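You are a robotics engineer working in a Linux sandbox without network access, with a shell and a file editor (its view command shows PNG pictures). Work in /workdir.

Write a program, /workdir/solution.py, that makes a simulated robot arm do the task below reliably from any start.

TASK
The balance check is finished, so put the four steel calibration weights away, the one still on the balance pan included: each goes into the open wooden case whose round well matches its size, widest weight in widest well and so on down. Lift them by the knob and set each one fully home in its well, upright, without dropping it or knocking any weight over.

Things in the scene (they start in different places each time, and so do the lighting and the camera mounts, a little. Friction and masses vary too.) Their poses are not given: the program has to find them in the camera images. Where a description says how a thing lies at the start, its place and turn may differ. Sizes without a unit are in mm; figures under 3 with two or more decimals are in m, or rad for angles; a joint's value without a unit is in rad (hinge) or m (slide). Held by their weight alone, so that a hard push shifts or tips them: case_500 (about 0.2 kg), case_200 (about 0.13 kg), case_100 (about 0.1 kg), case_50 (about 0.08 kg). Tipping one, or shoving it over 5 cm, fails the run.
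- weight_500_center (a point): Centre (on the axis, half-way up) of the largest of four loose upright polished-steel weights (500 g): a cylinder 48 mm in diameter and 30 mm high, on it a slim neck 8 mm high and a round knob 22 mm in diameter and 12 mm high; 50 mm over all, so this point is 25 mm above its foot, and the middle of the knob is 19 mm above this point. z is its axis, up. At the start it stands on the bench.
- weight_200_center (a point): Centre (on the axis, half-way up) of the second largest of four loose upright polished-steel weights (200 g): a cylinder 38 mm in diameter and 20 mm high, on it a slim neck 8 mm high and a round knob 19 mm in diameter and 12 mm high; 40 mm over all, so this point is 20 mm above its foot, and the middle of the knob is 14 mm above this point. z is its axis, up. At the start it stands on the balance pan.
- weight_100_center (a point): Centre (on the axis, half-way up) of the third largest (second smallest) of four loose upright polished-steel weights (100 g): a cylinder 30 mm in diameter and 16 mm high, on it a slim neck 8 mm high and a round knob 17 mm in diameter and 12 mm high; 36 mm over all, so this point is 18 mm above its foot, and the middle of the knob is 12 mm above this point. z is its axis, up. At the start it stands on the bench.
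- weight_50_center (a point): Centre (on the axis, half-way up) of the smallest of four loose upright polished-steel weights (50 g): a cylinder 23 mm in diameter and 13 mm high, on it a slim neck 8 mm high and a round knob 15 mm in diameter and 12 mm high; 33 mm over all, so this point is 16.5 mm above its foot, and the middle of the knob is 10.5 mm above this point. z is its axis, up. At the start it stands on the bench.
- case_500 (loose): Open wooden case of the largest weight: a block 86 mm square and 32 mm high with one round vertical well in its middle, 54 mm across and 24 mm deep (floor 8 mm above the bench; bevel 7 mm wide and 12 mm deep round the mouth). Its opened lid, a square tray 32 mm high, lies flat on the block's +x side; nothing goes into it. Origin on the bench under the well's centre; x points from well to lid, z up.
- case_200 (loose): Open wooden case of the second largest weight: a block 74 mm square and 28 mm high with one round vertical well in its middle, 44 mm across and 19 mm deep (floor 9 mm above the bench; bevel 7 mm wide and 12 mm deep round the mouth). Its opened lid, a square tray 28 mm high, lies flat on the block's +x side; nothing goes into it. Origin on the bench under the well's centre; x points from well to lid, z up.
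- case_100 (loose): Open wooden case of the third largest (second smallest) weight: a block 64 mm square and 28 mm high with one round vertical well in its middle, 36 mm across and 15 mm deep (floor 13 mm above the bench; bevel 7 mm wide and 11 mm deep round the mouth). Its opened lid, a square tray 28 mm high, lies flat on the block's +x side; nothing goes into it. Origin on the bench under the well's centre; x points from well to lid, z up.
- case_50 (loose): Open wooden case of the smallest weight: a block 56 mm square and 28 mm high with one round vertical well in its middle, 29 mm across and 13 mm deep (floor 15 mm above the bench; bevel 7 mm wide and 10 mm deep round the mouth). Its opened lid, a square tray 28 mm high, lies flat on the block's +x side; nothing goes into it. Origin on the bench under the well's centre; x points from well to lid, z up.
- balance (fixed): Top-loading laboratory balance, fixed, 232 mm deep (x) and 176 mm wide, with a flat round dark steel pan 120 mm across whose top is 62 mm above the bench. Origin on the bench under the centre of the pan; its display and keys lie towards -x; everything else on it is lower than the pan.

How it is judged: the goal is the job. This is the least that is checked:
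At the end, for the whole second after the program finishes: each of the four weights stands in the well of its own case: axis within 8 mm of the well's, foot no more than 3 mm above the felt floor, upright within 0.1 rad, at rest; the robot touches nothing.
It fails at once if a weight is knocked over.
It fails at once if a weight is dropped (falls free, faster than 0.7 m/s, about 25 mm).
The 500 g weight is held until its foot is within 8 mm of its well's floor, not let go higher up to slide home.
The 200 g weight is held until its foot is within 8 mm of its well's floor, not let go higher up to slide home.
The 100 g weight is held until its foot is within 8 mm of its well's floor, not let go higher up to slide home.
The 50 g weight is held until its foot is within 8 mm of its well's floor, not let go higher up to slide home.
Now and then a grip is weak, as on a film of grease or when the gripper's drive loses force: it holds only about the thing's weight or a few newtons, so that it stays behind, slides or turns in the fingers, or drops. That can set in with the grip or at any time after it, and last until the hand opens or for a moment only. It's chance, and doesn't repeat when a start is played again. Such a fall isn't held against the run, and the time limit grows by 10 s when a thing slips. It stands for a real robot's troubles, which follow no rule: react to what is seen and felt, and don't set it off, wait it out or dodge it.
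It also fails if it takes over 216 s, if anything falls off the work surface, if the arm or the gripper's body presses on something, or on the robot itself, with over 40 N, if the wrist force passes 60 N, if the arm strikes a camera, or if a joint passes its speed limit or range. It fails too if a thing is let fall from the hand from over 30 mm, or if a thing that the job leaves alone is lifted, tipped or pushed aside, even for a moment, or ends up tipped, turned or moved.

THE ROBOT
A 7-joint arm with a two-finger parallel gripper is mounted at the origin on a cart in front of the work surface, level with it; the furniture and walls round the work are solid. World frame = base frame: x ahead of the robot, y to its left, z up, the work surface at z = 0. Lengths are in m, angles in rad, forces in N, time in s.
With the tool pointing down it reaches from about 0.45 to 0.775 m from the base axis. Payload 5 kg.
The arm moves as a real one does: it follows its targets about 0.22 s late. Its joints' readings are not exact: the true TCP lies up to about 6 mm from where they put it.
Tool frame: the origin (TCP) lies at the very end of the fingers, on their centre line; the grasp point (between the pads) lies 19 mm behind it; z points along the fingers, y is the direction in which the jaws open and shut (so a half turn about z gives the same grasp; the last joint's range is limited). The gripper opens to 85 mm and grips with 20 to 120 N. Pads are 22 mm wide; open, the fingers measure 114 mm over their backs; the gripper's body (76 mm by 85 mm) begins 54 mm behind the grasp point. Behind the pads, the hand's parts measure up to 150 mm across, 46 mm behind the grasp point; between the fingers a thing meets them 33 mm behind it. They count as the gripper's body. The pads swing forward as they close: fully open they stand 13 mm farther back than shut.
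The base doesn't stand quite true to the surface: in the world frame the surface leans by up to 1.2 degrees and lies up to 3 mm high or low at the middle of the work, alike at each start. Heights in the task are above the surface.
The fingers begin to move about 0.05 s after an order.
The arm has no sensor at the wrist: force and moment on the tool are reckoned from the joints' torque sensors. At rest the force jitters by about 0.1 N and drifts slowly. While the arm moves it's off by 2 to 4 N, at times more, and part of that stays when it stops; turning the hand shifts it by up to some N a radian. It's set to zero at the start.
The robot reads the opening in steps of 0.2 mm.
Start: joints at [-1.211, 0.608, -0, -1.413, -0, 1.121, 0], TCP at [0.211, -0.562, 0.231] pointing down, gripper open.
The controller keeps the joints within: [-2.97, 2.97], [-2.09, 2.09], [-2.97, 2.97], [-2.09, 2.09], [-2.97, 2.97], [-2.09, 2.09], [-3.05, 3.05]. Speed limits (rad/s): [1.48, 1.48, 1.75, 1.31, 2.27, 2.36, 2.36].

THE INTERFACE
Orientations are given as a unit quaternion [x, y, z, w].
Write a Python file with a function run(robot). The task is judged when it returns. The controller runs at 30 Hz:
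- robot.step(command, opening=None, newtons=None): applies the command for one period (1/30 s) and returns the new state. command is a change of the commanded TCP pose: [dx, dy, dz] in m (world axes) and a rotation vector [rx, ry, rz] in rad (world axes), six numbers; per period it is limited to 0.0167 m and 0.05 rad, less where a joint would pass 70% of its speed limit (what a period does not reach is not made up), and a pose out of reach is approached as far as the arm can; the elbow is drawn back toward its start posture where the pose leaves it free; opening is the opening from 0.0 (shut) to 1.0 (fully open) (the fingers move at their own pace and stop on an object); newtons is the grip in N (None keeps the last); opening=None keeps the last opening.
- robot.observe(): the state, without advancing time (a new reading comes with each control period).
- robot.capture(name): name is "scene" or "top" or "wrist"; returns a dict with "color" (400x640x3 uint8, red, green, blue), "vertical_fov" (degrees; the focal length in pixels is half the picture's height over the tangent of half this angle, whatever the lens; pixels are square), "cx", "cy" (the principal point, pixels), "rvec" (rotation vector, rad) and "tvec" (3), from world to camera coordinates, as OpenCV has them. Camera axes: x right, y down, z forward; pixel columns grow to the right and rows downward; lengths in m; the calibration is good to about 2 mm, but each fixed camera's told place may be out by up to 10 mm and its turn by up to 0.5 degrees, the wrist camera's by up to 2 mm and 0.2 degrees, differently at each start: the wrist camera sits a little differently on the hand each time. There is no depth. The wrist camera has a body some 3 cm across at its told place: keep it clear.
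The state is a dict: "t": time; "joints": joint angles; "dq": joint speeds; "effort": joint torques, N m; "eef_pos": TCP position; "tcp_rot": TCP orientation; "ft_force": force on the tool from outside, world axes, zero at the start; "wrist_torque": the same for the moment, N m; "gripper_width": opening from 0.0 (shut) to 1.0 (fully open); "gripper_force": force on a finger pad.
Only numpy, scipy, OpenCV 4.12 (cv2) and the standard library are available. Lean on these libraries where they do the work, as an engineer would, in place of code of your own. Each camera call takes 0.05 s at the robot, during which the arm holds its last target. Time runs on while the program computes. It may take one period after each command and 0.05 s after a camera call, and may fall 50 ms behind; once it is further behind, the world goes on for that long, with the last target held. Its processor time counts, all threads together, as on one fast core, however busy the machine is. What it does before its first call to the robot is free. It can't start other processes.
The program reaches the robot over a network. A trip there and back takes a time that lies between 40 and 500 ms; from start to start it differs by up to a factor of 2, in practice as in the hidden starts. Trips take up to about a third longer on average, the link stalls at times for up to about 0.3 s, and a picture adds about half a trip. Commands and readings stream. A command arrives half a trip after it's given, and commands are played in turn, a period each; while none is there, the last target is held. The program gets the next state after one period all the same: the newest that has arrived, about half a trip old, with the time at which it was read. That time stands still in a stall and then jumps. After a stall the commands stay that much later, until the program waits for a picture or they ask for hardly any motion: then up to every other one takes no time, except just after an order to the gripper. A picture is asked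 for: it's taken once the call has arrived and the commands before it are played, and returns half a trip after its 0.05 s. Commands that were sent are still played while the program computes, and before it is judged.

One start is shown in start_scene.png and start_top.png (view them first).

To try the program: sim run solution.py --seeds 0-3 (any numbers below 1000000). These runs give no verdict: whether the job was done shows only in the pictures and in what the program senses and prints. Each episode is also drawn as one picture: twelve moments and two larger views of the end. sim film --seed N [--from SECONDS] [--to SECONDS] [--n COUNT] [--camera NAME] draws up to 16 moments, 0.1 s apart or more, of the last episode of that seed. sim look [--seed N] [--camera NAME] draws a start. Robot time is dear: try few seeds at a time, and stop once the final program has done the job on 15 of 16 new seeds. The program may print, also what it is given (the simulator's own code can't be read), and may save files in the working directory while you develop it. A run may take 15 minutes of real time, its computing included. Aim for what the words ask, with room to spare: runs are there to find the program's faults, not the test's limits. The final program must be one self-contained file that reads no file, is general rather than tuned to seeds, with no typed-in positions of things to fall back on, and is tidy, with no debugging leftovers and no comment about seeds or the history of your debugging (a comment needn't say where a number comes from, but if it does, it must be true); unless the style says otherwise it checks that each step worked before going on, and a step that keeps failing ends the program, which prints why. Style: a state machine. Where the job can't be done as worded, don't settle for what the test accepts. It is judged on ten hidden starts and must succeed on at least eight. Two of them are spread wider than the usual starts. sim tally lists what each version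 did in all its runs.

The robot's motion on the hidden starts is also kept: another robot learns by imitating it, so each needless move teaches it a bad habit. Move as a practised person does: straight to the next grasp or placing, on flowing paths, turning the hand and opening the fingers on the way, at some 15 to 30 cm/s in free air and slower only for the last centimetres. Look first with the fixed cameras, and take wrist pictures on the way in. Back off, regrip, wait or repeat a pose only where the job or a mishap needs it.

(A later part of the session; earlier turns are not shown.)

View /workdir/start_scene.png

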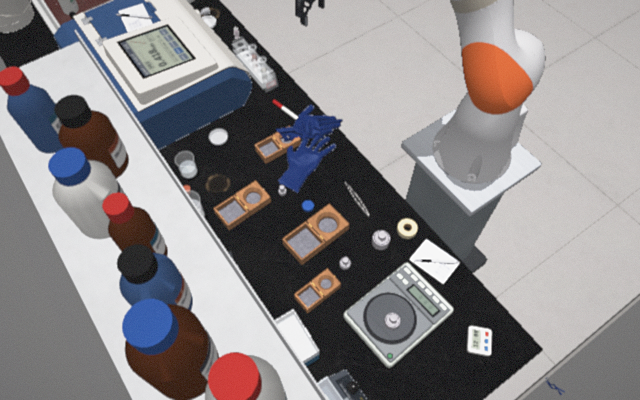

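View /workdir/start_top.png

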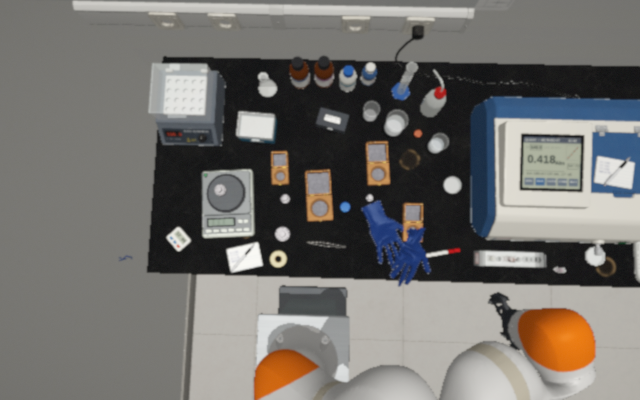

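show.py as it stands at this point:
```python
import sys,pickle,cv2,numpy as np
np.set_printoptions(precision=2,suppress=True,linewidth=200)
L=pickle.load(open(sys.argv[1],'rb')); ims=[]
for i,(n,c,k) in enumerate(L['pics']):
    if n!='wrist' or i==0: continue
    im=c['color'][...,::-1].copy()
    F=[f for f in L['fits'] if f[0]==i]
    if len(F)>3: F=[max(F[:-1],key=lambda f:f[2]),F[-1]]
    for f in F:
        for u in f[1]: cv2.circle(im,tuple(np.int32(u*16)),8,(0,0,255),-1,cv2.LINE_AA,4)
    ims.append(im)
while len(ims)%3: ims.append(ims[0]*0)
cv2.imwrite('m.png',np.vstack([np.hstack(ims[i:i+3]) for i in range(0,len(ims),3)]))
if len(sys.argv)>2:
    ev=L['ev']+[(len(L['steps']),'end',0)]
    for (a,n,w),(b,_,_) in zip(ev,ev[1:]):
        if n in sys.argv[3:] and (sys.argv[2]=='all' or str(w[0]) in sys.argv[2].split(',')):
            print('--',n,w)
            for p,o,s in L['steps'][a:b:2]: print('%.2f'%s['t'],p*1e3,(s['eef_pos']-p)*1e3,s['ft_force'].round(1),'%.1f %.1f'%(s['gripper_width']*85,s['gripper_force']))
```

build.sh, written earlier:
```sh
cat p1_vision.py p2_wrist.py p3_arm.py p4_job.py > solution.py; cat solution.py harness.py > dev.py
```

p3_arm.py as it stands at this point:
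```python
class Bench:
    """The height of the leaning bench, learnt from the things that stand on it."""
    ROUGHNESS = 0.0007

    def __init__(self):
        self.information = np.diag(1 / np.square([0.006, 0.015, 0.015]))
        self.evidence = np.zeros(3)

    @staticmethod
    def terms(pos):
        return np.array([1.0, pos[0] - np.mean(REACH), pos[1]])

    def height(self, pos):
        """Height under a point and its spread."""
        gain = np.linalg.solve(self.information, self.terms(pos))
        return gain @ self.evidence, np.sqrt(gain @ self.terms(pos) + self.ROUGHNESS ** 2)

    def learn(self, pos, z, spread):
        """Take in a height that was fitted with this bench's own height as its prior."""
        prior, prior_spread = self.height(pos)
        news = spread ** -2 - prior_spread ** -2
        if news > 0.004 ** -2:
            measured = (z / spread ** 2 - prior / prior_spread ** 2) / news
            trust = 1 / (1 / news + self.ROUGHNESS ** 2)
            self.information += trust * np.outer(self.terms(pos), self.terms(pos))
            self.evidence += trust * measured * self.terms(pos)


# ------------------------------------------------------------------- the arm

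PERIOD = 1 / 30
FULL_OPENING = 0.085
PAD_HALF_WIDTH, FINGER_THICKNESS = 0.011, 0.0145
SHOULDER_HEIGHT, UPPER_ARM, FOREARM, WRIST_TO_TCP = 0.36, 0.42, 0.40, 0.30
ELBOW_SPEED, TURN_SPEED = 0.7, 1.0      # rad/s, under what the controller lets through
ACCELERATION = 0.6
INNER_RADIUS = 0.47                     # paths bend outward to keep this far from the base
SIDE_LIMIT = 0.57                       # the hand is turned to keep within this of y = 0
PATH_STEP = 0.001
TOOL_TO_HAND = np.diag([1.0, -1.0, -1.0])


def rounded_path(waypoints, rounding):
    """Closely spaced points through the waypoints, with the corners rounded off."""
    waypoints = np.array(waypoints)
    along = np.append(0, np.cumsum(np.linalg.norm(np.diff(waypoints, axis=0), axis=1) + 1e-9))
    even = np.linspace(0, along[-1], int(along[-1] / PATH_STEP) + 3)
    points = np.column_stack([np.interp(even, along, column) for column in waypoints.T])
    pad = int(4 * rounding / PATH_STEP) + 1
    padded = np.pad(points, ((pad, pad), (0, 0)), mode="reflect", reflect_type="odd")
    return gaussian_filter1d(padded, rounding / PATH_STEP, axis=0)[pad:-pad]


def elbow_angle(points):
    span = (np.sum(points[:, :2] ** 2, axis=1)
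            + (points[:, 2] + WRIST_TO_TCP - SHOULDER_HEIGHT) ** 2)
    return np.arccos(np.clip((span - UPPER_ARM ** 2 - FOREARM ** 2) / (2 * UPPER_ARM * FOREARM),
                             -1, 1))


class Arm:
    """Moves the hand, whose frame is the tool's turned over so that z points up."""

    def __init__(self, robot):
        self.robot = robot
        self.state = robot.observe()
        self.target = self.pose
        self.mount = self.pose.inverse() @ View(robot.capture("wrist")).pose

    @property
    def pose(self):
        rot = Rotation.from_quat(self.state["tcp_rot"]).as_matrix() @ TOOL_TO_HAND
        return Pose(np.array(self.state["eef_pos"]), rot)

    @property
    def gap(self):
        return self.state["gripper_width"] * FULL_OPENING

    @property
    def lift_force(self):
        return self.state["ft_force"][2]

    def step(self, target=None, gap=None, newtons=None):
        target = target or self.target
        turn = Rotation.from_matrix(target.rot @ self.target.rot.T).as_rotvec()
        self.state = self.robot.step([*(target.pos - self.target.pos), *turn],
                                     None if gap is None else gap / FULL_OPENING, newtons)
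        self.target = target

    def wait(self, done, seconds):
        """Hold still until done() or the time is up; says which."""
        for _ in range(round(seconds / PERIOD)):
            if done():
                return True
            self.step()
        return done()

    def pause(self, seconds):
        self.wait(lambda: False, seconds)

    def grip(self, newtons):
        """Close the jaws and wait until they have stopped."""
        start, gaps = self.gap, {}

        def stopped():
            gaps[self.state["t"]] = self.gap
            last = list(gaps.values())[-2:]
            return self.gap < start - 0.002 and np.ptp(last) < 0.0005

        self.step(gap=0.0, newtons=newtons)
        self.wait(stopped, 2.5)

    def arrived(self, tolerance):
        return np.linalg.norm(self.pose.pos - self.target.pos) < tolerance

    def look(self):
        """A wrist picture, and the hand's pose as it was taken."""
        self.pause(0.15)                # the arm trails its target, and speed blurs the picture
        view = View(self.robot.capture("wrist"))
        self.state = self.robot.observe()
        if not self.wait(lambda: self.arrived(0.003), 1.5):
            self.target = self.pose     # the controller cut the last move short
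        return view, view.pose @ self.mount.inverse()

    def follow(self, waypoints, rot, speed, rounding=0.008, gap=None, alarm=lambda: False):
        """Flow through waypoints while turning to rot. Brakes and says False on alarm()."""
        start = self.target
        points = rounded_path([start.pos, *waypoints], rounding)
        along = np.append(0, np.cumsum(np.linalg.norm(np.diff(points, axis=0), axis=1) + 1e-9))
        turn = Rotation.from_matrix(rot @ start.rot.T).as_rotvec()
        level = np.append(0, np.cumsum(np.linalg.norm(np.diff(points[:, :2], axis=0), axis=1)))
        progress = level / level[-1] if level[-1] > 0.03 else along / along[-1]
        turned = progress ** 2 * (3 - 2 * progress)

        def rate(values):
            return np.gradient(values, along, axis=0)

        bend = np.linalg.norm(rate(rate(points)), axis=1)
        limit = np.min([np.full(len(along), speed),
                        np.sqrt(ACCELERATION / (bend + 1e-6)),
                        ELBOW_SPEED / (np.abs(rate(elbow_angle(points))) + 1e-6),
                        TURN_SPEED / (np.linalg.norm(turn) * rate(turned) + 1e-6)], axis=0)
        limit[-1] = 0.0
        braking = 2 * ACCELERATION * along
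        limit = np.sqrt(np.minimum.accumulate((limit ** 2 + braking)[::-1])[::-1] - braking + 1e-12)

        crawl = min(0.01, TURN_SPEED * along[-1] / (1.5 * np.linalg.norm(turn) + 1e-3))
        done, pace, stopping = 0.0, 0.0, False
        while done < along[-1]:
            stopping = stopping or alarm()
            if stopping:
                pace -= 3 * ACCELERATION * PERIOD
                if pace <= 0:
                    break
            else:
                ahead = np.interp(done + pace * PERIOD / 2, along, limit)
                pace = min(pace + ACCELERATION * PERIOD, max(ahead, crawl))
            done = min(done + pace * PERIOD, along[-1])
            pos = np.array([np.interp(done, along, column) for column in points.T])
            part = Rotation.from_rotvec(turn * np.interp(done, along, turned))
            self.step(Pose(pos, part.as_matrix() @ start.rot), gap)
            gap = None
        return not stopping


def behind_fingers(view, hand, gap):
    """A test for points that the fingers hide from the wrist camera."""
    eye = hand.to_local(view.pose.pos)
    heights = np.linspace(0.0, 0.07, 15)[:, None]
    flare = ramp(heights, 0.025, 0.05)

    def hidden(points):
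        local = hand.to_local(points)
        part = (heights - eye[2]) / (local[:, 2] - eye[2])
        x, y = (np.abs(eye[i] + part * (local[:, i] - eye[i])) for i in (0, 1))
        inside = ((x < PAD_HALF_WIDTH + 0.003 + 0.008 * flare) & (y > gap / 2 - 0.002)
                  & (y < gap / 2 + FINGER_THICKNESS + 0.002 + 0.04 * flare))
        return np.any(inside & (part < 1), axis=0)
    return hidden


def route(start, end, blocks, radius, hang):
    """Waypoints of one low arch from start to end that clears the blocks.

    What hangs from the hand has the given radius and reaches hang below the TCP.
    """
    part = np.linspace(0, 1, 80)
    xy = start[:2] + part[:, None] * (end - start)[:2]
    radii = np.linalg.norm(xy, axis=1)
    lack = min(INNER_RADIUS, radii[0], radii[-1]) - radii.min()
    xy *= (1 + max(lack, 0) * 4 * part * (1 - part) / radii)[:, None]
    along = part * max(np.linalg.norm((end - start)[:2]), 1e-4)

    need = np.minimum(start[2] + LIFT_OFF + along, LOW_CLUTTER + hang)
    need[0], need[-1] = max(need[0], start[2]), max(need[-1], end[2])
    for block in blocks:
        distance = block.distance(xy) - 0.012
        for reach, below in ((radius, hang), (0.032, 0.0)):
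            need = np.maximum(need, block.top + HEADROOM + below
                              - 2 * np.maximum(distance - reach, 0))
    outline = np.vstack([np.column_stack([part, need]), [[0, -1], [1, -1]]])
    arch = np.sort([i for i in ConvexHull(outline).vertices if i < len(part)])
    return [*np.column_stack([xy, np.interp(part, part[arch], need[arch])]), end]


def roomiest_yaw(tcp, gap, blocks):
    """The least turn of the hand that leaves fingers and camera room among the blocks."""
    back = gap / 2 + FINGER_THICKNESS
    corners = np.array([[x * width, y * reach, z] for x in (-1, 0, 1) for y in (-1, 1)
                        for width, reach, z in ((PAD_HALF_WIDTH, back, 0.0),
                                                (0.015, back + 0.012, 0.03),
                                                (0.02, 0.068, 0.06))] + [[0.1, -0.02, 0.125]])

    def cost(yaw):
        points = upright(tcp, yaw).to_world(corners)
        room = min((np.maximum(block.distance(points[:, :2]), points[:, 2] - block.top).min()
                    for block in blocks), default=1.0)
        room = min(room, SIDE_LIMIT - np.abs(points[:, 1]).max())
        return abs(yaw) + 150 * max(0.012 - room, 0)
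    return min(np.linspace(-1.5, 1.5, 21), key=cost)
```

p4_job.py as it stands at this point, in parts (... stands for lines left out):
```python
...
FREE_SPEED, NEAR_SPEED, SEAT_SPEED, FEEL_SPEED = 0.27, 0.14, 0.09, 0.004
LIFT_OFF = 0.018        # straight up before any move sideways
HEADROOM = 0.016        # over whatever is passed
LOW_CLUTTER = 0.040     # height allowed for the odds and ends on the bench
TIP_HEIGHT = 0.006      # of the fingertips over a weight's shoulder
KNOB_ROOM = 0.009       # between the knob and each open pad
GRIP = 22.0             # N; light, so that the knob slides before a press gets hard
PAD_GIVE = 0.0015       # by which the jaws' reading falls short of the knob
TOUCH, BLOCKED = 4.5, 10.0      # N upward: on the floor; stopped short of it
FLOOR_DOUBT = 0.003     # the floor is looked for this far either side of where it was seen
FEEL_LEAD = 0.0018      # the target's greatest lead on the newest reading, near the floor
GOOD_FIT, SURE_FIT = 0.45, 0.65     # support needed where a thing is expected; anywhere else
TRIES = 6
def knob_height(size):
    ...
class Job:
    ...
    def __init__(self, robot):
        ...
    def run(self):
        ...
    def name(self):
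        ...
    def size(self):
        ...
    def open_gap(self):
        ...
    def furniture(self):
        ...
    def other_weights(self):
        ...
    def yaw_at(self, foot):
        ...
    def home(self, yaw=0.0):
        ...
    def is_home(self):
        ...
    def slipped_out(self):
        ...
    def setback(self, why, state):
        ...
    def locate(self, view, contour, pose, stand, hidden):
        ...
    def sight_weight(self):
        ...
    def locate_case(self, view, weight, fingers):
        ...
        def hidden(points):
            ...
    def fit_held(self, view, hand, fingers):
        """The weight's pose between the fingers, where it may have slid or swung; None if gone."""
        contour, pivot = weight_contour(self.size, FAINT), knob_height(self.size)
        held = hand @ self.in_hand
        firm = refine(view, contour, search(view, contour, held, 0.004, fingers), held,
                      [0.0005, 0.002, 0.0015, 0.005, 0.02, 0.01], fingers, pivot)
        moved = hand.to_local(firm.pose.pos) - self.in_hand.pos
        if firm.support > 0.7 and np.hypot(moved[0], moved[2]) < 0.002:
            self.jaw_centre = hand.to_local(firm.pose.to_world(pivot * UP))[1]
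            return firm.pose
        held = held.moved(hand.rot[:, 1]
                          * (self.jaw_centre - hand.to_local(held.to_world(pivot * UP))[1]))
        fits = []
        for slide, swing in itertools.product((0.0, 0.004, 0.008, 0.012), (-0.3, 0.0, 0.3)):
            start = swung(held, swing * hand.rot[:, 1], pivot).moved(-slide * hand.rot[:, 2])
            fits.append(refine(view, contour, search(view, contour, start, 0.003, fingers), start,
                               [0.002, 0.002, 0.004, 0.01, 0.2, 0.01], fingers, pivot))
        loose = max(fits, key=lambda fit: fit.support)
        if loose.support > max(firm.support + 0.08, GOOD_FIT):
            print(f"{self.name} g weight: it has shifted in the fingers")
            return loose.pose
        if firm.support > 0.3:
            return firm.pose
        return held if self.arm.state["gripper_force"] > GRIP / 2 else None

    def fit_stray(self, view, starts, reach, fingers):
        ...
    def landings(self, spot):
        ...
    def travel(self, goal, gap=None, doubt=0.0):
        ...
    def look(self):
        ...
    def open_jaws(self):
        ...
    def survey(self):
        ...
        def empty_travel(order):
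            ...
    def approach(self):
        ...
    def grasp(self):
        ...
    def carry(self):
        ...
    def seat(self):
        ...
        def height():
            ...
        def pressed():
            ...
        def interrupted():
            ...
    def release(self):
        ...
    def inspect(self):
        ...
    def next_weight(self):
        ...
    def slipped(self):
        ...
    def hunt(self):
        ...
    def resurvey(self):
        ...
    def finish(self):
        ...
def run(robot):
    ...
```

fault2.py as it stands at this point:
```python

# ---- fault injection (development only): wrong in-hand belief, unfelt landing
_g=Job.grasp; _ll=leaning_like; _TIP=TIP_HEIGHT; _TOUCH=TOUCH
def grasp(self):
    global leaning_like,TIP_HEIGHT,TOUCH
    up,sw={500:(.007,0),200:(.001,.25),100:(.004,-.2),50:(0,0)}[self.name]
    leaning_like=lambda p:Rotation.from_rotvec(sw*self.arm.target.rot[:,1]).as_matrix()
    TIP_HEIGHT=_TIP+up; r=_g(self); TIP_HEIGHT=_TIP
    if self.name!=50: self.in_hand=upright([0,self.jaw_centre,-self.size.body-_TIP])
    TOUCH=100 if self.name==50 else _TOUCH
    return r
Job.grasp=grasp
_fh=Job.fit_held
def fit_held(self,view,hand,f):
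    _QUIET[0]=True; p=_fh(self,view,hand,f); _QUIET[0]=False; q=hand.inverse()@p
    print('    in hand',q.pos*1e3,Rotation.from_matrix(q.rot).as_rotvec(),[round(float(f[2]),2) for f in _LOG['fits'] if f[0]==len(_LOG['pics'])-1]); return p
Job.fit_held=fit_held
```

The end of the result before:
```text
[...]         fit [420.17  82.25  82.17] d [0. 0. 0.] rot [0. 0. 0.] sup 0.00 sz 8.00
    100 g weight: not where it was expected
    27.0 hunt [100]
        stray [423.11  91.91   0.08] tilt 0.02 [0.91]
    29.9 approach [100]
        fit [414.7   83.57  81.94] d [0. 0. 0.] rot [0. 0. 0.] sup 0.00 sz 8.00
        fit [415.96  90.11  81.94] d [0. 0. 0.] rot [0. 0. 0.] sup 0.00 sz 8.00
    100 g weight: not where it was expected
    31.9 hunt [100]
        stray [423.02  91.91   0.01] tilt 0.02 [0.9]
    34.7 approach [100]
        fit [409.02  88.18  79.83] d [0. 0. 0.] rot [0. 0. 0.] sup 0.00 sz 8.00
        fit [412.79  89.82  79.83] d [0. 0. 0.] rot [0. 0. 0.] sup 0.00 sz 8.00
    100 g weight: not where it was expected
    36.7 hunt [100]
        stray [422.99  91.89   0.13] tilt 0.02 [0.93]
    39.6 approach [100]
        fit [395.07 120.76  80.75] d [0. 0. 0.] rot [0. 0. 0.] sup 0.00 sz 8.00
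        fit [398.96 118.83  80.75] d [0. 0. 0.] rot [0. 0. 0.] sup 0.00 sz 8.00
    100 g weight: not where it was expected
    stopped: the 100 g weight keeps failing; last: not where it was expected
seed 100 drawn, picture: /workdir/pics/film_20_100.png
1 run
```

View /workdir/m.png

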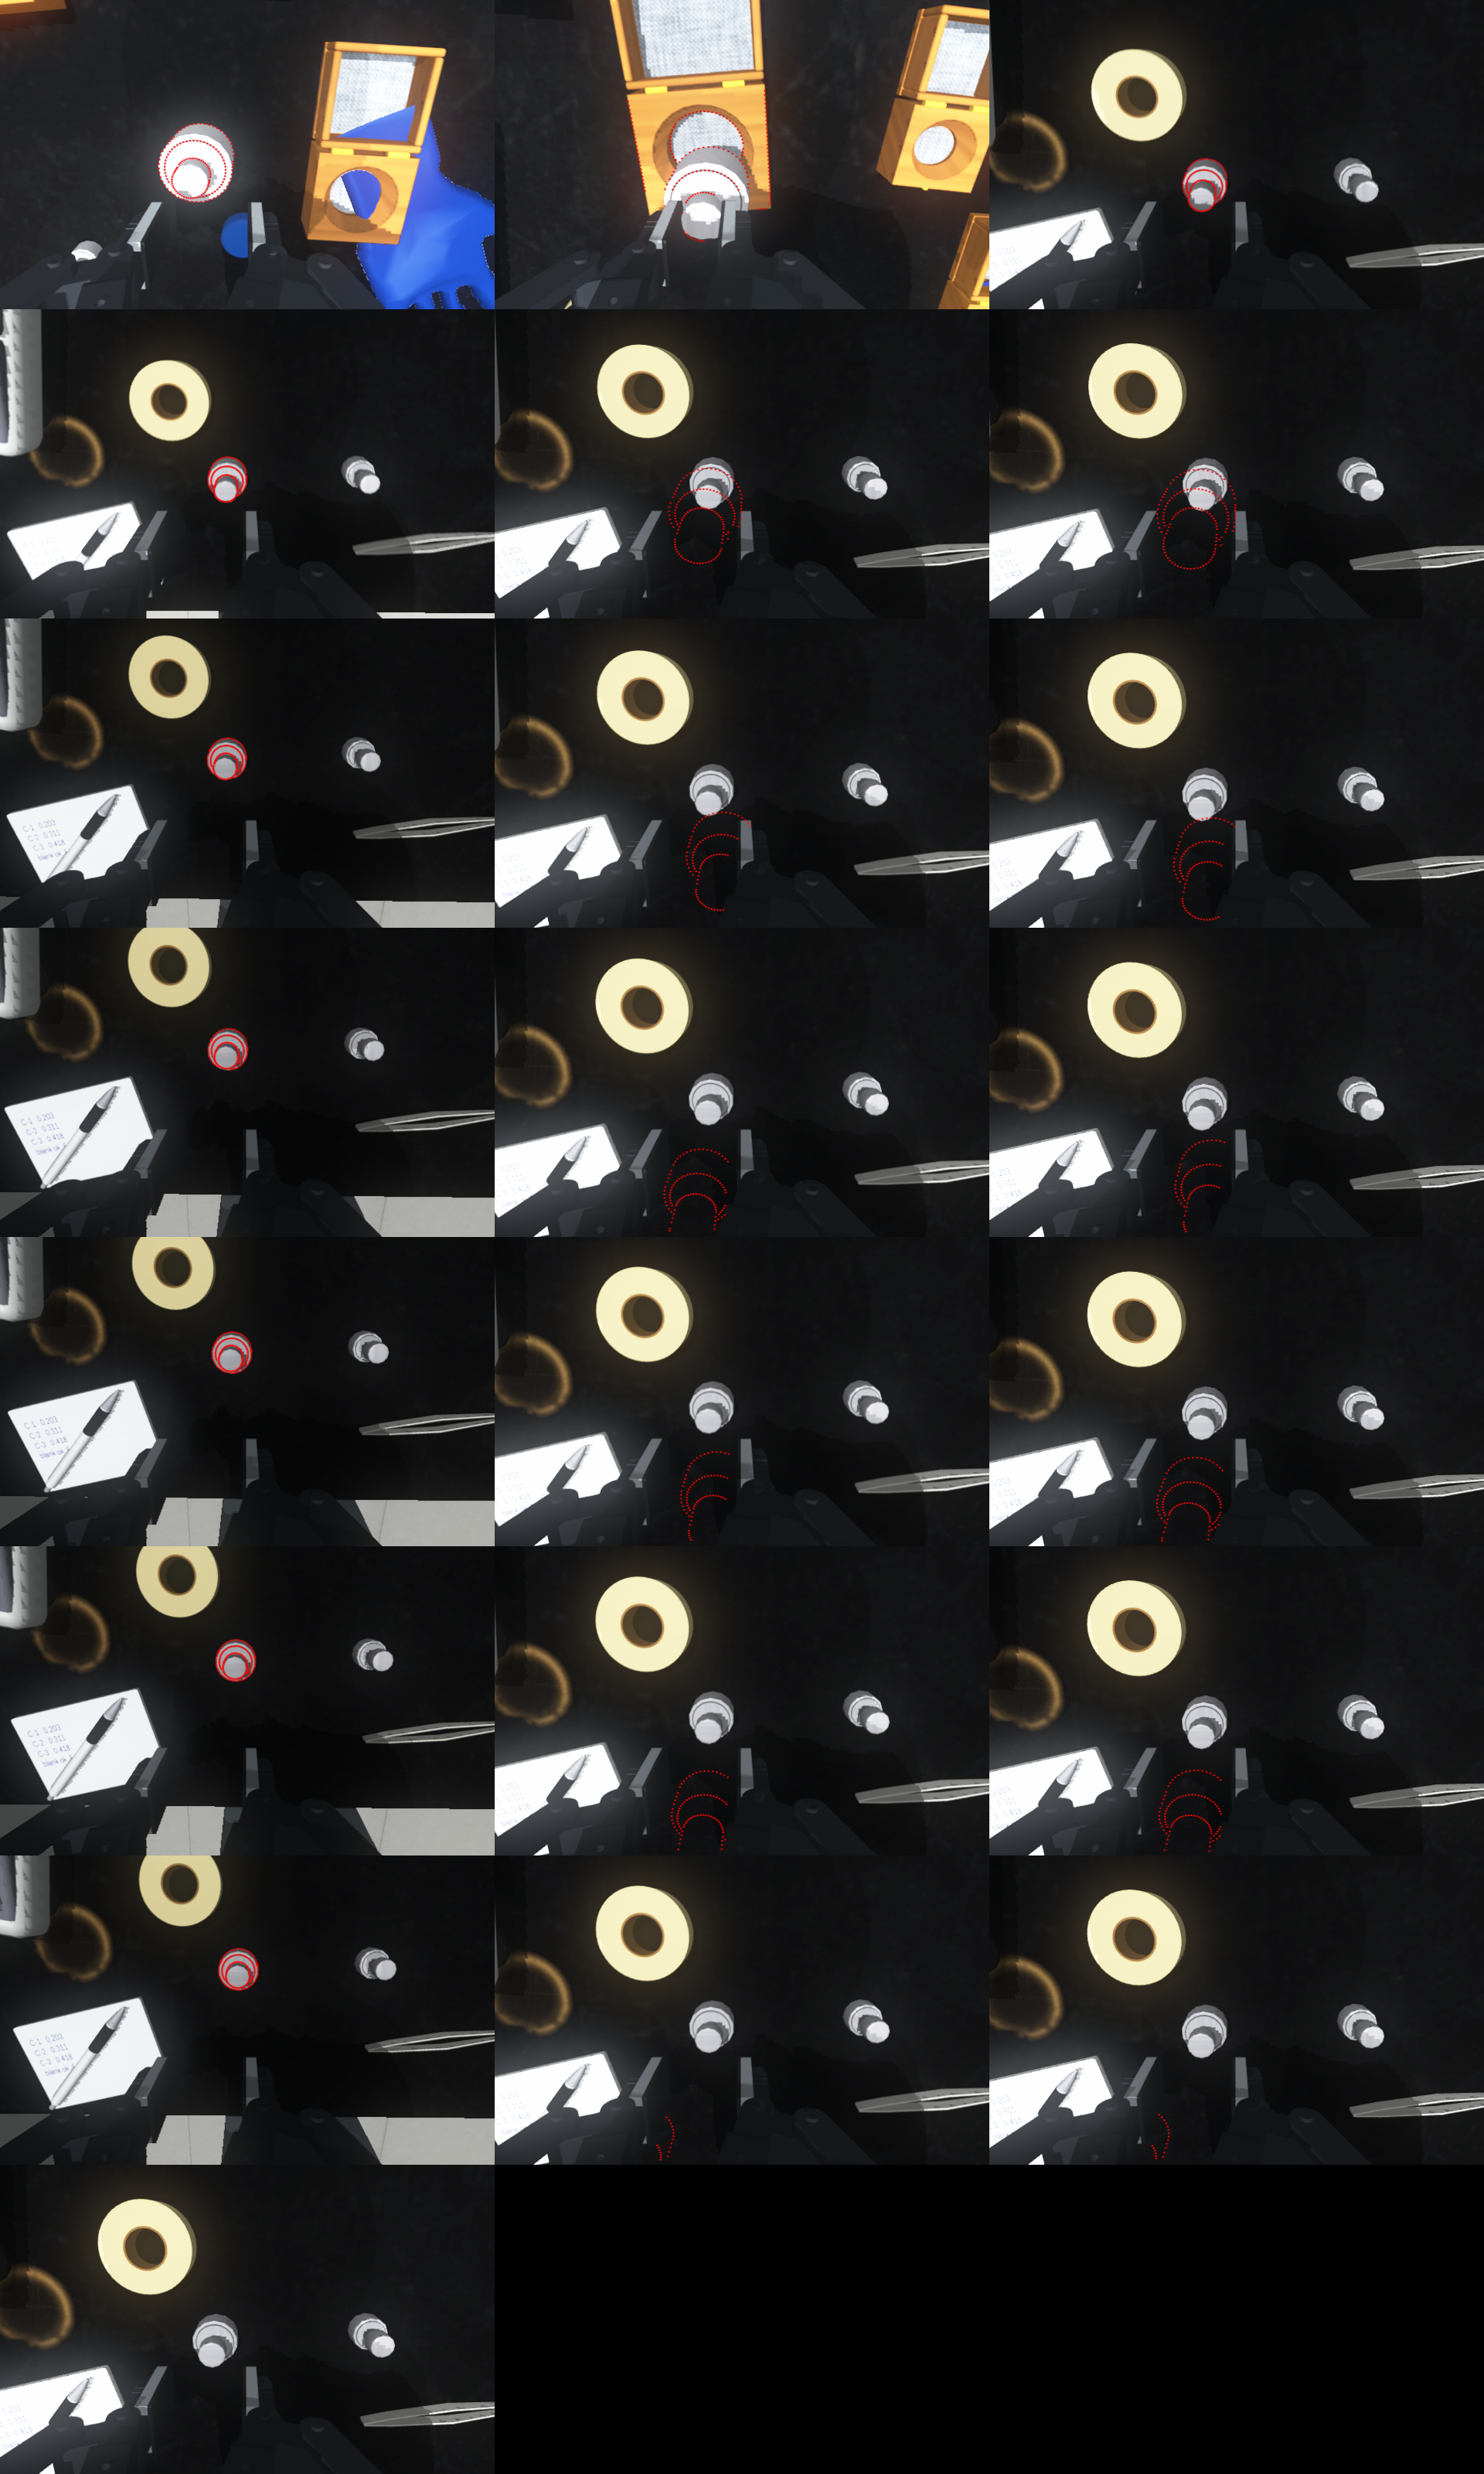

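```bash
cd /workdir; python3 - <<'E'
s=open('p3_arm.py').read()
s=s.replace('''        return np.linalg.norm(self.pose.pos - self.target.pos) < tolerance
''','''        """Whether the hand, out to 10 cm from the TCP, is within tolerance of its target."""
        miss = self.target.inverse() @ self.pose
        return max(np.linalg.norm(miss.pos),
                   0.1 * Rotation.from_matrix(miss.rot).magnitude()) < tolerance
''')
open('p3_arm.py','w').write(s)
s=open('p4_job.py').read()
s=s.replace("        if firm.support > 0.7 and np.hypot(moved[0], moved[2]) < 0.002:\n","        in_place = np.hypot(moved[0], moved[2]) < 0.002\n        if in_place and firm.support > 0.7:\n")
s=s.replace("max(firm.support + 0.08, GOOD_FIT)","max(firm.support + (0.08 if in_place else -0.05), GOOD_FIT)")
s=s.replace("[0.002, 0.002, 0.004, 0.01, 0.2, 0.01]","[0.0008, 0.002, 0.008, 0.01, 0.2, 0.01]")
open('p4_job.py','w').write(s)
s=open('fault2.py').read()
s=s.replace("if self.name!=50:","if self.name!=50 and self.in_hand:")
open('fault2.py','w').write(s)
E
sh build.sh; cat dev.py fault2.py > f2.py; sim run f2.py --seeds 0 > o1.txt; cat o1.txt; python3 show.py $(grep -o 'data/run.*pkl' o1.txt)
```

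View /workdir/m.png

```text
seed 0: ran (78.74 s, 1.23 s of it while the program computed)
  peaks (forces smoothed over 0.04 s; joint_speed as a share of its limit): {'wrist_N': 17.51, 'joint_speed': 0.68}
  printed:
    data/run_1799227748698948152.pkl
    0.0 approach [500]
        fit [489.25 -33.25   3.87] d [ 1.33 -0.23  3.87] rot [-0.13 -0.08 -0.  ] sup 1.00 sz 0.49
        grip 20.1 F 22.7 yaw -0.00
    500 g weight: it has shifted in the fingers
        in hand [  0.3   -1.95 -43.08] [-0. -0. -0.] [0.96, 0.33, 0.96, 0.41, 0.42, 0.96, 0.37, 0.45, 0.96, 0.4, 0.56, 0.96, 0.49]
        fit [ 541.53 -164.59    5.25] d [0.58 0.03 1.49] rot [-0.18 -0.12  1.02] sup 0.99 sz 0.36
        seat: foot-floor 0.50  F 6.8
    10.3 approach [100]
        fit [561.96 -30.28   3.19] d [-0.27 -0.1  -0.85] rot [-0.04  0.25 -0.  ] sup 0.99 sz 0.72
        grip 15.3 F 22.5 yaw -0.00
    100 g weight: it has shifted in the fingers
        in hand [ -6.35  -0.99 -30.18] [-0.    0.17  0.  ] [0.41, 0.24, 0.94, 0.95, 0.28, 0.94, 0.94, 0.23, 0.94, 0.33, 0.06, 0.94, 0.49]
        fit [ 659.93 -284.58    6.92] d [ 0.77 -0.15  1.03] rot [-0.18 -0.16 -0.56] sup 1.00 sz 0.37
        seat: foot-floor -2.41  F 0.5
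    22.5 inspect [100]
        fit [ 662.61 -283.19   19.89] d [ 2.13  0.86 -0.03] rot [ 3.31 -6.72 -0.01] sup 0.73 sz 1.49
        fit [ 659.65 -284.29    7.33] d [ 0.29 -0.27  0.58] rot [ 0.04 -0.02 -0.16] sup 0.97 sz 0.52
    100 g weight: it is not home
        stray [ 662.61 -283.19   19.89] tilt 0.13 [0.73, 0.97]
        grip 15.3 F 22.5 yaw -0.00
    100 g weight: it has shifted in the fingers
        in hand [ -5.23  -1.26 -29.57] [-0.    0.19  0.  ] [0.46, 0.32, 0.96, 0.52, 0.33, 0.96, 0.92, 0.36, 0.96, 0.54, 0.22, 0.96, 0.52]
        fit [ 659.95 -284.52    6.98] d [ 0.3  -0.23 -0.08] rot [-0.1  -0.14  0.15] sup 1.00 sz 0.38
        seat: foot-floor -2.85  F 1.9
    28.9 inspect [100]
        fit [ 662.21 -282.38   18.55] d [ 1.17  1.62 -1.43] rot [ 5.82 -4.34  0.  ] sup 0.83 sz 1.56
        fit [ 659.76 -284.29    7.4 ] d [ 0.38 -0.33  0.38] rot [ 0.04 -0.04 -0.22] sup 0.97 sz 0.49
    100 g weight: it is not home
        stray [ 662.21 -282.38   18.55] tilt 0.13 [0.83, 0.97]
        grip 15.5 F 22.4 yaw -0.00
    100 g weight: it has shifted in the fingers
        in hand [ -5.29  -1.39 -27.11] [-0.    0.19  0.  ] [0.4, 0.28, 0.94, 0.73, 0.33, 0.8, 0.75, 0.27, 0.94, 0.69, 0.31, 0.94, 0.45]
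        fit [ 659.94 -284.55    7.  ] d [ 0.18 -0.25 -0.14] rot [-0.14 -0.12  0.21] sup 1.00 sz 0.37
        seat: foot-floor -2.84  F 1.9
    37.4 inspect [100]
        fit [ 662.02 -282.25   17.75] d [ 1.54  2.3  -2.25] rot [ 7.55 -5.59 -0.01] sup 0.79 sz 1.50
        fit [ 659.72 -284.37    7.47] d [0.33 0.17 0.36] rot [ 0.03 -0.02 -0.21] sup 0.97 sz 0.47
    100 g weight: it is not home
        stray [ 662.02 -282.25   17.75] tilt 0.16 [0.79, 0.97]
        grip 15.5 F 22.5 yaw -0.00
    100 g weight: it has shifted in the fingers
        in hand [ -4.99  -1.39 -27.33] [-0.    0.18  0.  ] [0.46, 0.27, 0.94, 0.71, 0.31, 0.94, 0.37, 0.25, 0.94, 0.48, 0.33, 0.94, 0.34]
        fit [ 659.95 -284.55    6.95] d [ 0.23 -0.18 -0.23] rot [-0.15 -0.14  0.25] sup 1.00 sz 0.38
        seat: foot-floor -2.93  F 2.2
    43.5 inspect [100]
        fit [ 662.47 -282.95   19.53] d [ 0.41  2.14 -0.43] rot [ 7.09 -2.71  0.01] sup 0.84 sz 1.38
        fit [ 659.71 -284.4     7.43] d [0.31 0.14 0.28] rot [ 0.04 -0.04 -0.24] sup 0.97 sz 0.47
    100 g weight: it is not home
        stray [ 662.47 -282.95   19.53] tilt 0.13 [0.84, 0.97]
        grip 15.5 F 22.6 yaw -0.00
    100 g weight: it has shifted in the fingers
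        in hand [ -6.17  -1.39 -25.68] [-0.    0.21  0.  ] [0.32, 0.33, 0.92, 0.8, 0.36, 0.46, 0.85, 0.33, 0.92, 0.63, 0.31, 0.13, 0.44]
        fit [ 660.26 -285.46    7.  ] d [ 0.03 -0.07 -0.19] rot [-0.11 -0.13  0.67] sup 1.00 sz 0.38
        seat: foot-floor -2.60  F 1.1
    56.0 inspect [100]
        fit [ 662.08 -282.83   18.04] d [ 1.83  2.62 -1.97] rot [ 8.58 -5.5  -0.01] sup 0.86 sz 1.50
        fit [ 660.08 -285.3     7.47] d [0.38 0.15 0.29] rot [ 0.03 -0.03 -0.26] sup 0.97 sz 0.47
    100 g weight: it is not home
        stray [ 662.08 -282.83   18.04] tilt 0.18 [0.86, 0.97]
        grip 15.5 F 22.5 yaw -0.00
    100 g weight: it has shifted in the fingers
        in hand [ -4.89  -1.46 -27.56] [-0.    0.18  0.  ] [0.44, 0.28, 0.95, 0.7, 0.26, 0.95, 0.45, 0.31, 0.96, 0.52, 0.26, 0.93, 0.45]
        fit [ 660.29 -285.48    6.97] d [ 0.2  -0.18 -0.25] rot [-0.16 -0.15  0.28] sup 1.00 sz 0.37
        seat: foot-floor -2.85  F 1.7
    62.1 inspect [100]
        fit [ 662.49 -283.34   18.66] d [ 0.07  2.68 -1.31] rot [ 8.38 -1.97  0.01] sup 0.84 sz 1.42
        fit [ 660.05 -285.28    7.46] d [0.32 0.19 0.27] rot [ 0.06 -0.03 -0.29] sup 0.97 sz 0.46
    100 g weight: it is not home
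        stray [ 662.49 -283.34   18.66] tilt 0.15 [0.84, 0.97]
        grip 15.5 F 22.7 yaw -0.00
    100 g weight: it has shifted in the fingers
        in hand [ -6.    -1.29 -25.07] [-0.    0.21  0.  ] [0.33, 0.27, 0.93, 0.92, 0.34, 0.54, 0.76, 0.35, 0.92, 0.6, 0.33, 0.13, 0.56]
        fit [ 660.66 -286.35    7.07] d [ 0.1  -0.09 -0.14] rot [-0.11 -0.1   0.56] sup 1.00 sz 0.37
        seat: foot-floor -2.72  F 0.8
    74.6 inspect [100]
        fit [ 662.74 -284.09   17.8 ] d [ 2.08  2.26 -2.28] rot [ 7.25 -6.16 -0.02] sup 0.70 sz 1.54
        fit [ 660.46 -286.22    7.48] d [0.35 0.13 0.27] rot [ 0.04 -0.01 -0.12] sup 0.97 sz 0.47
    100 g weight: it is not home
    stopped: the 100 g weight keeps failing; last: it is not home
seed 0 drawn, picture: /workdir/pics/film_21_0.png
1 run
```

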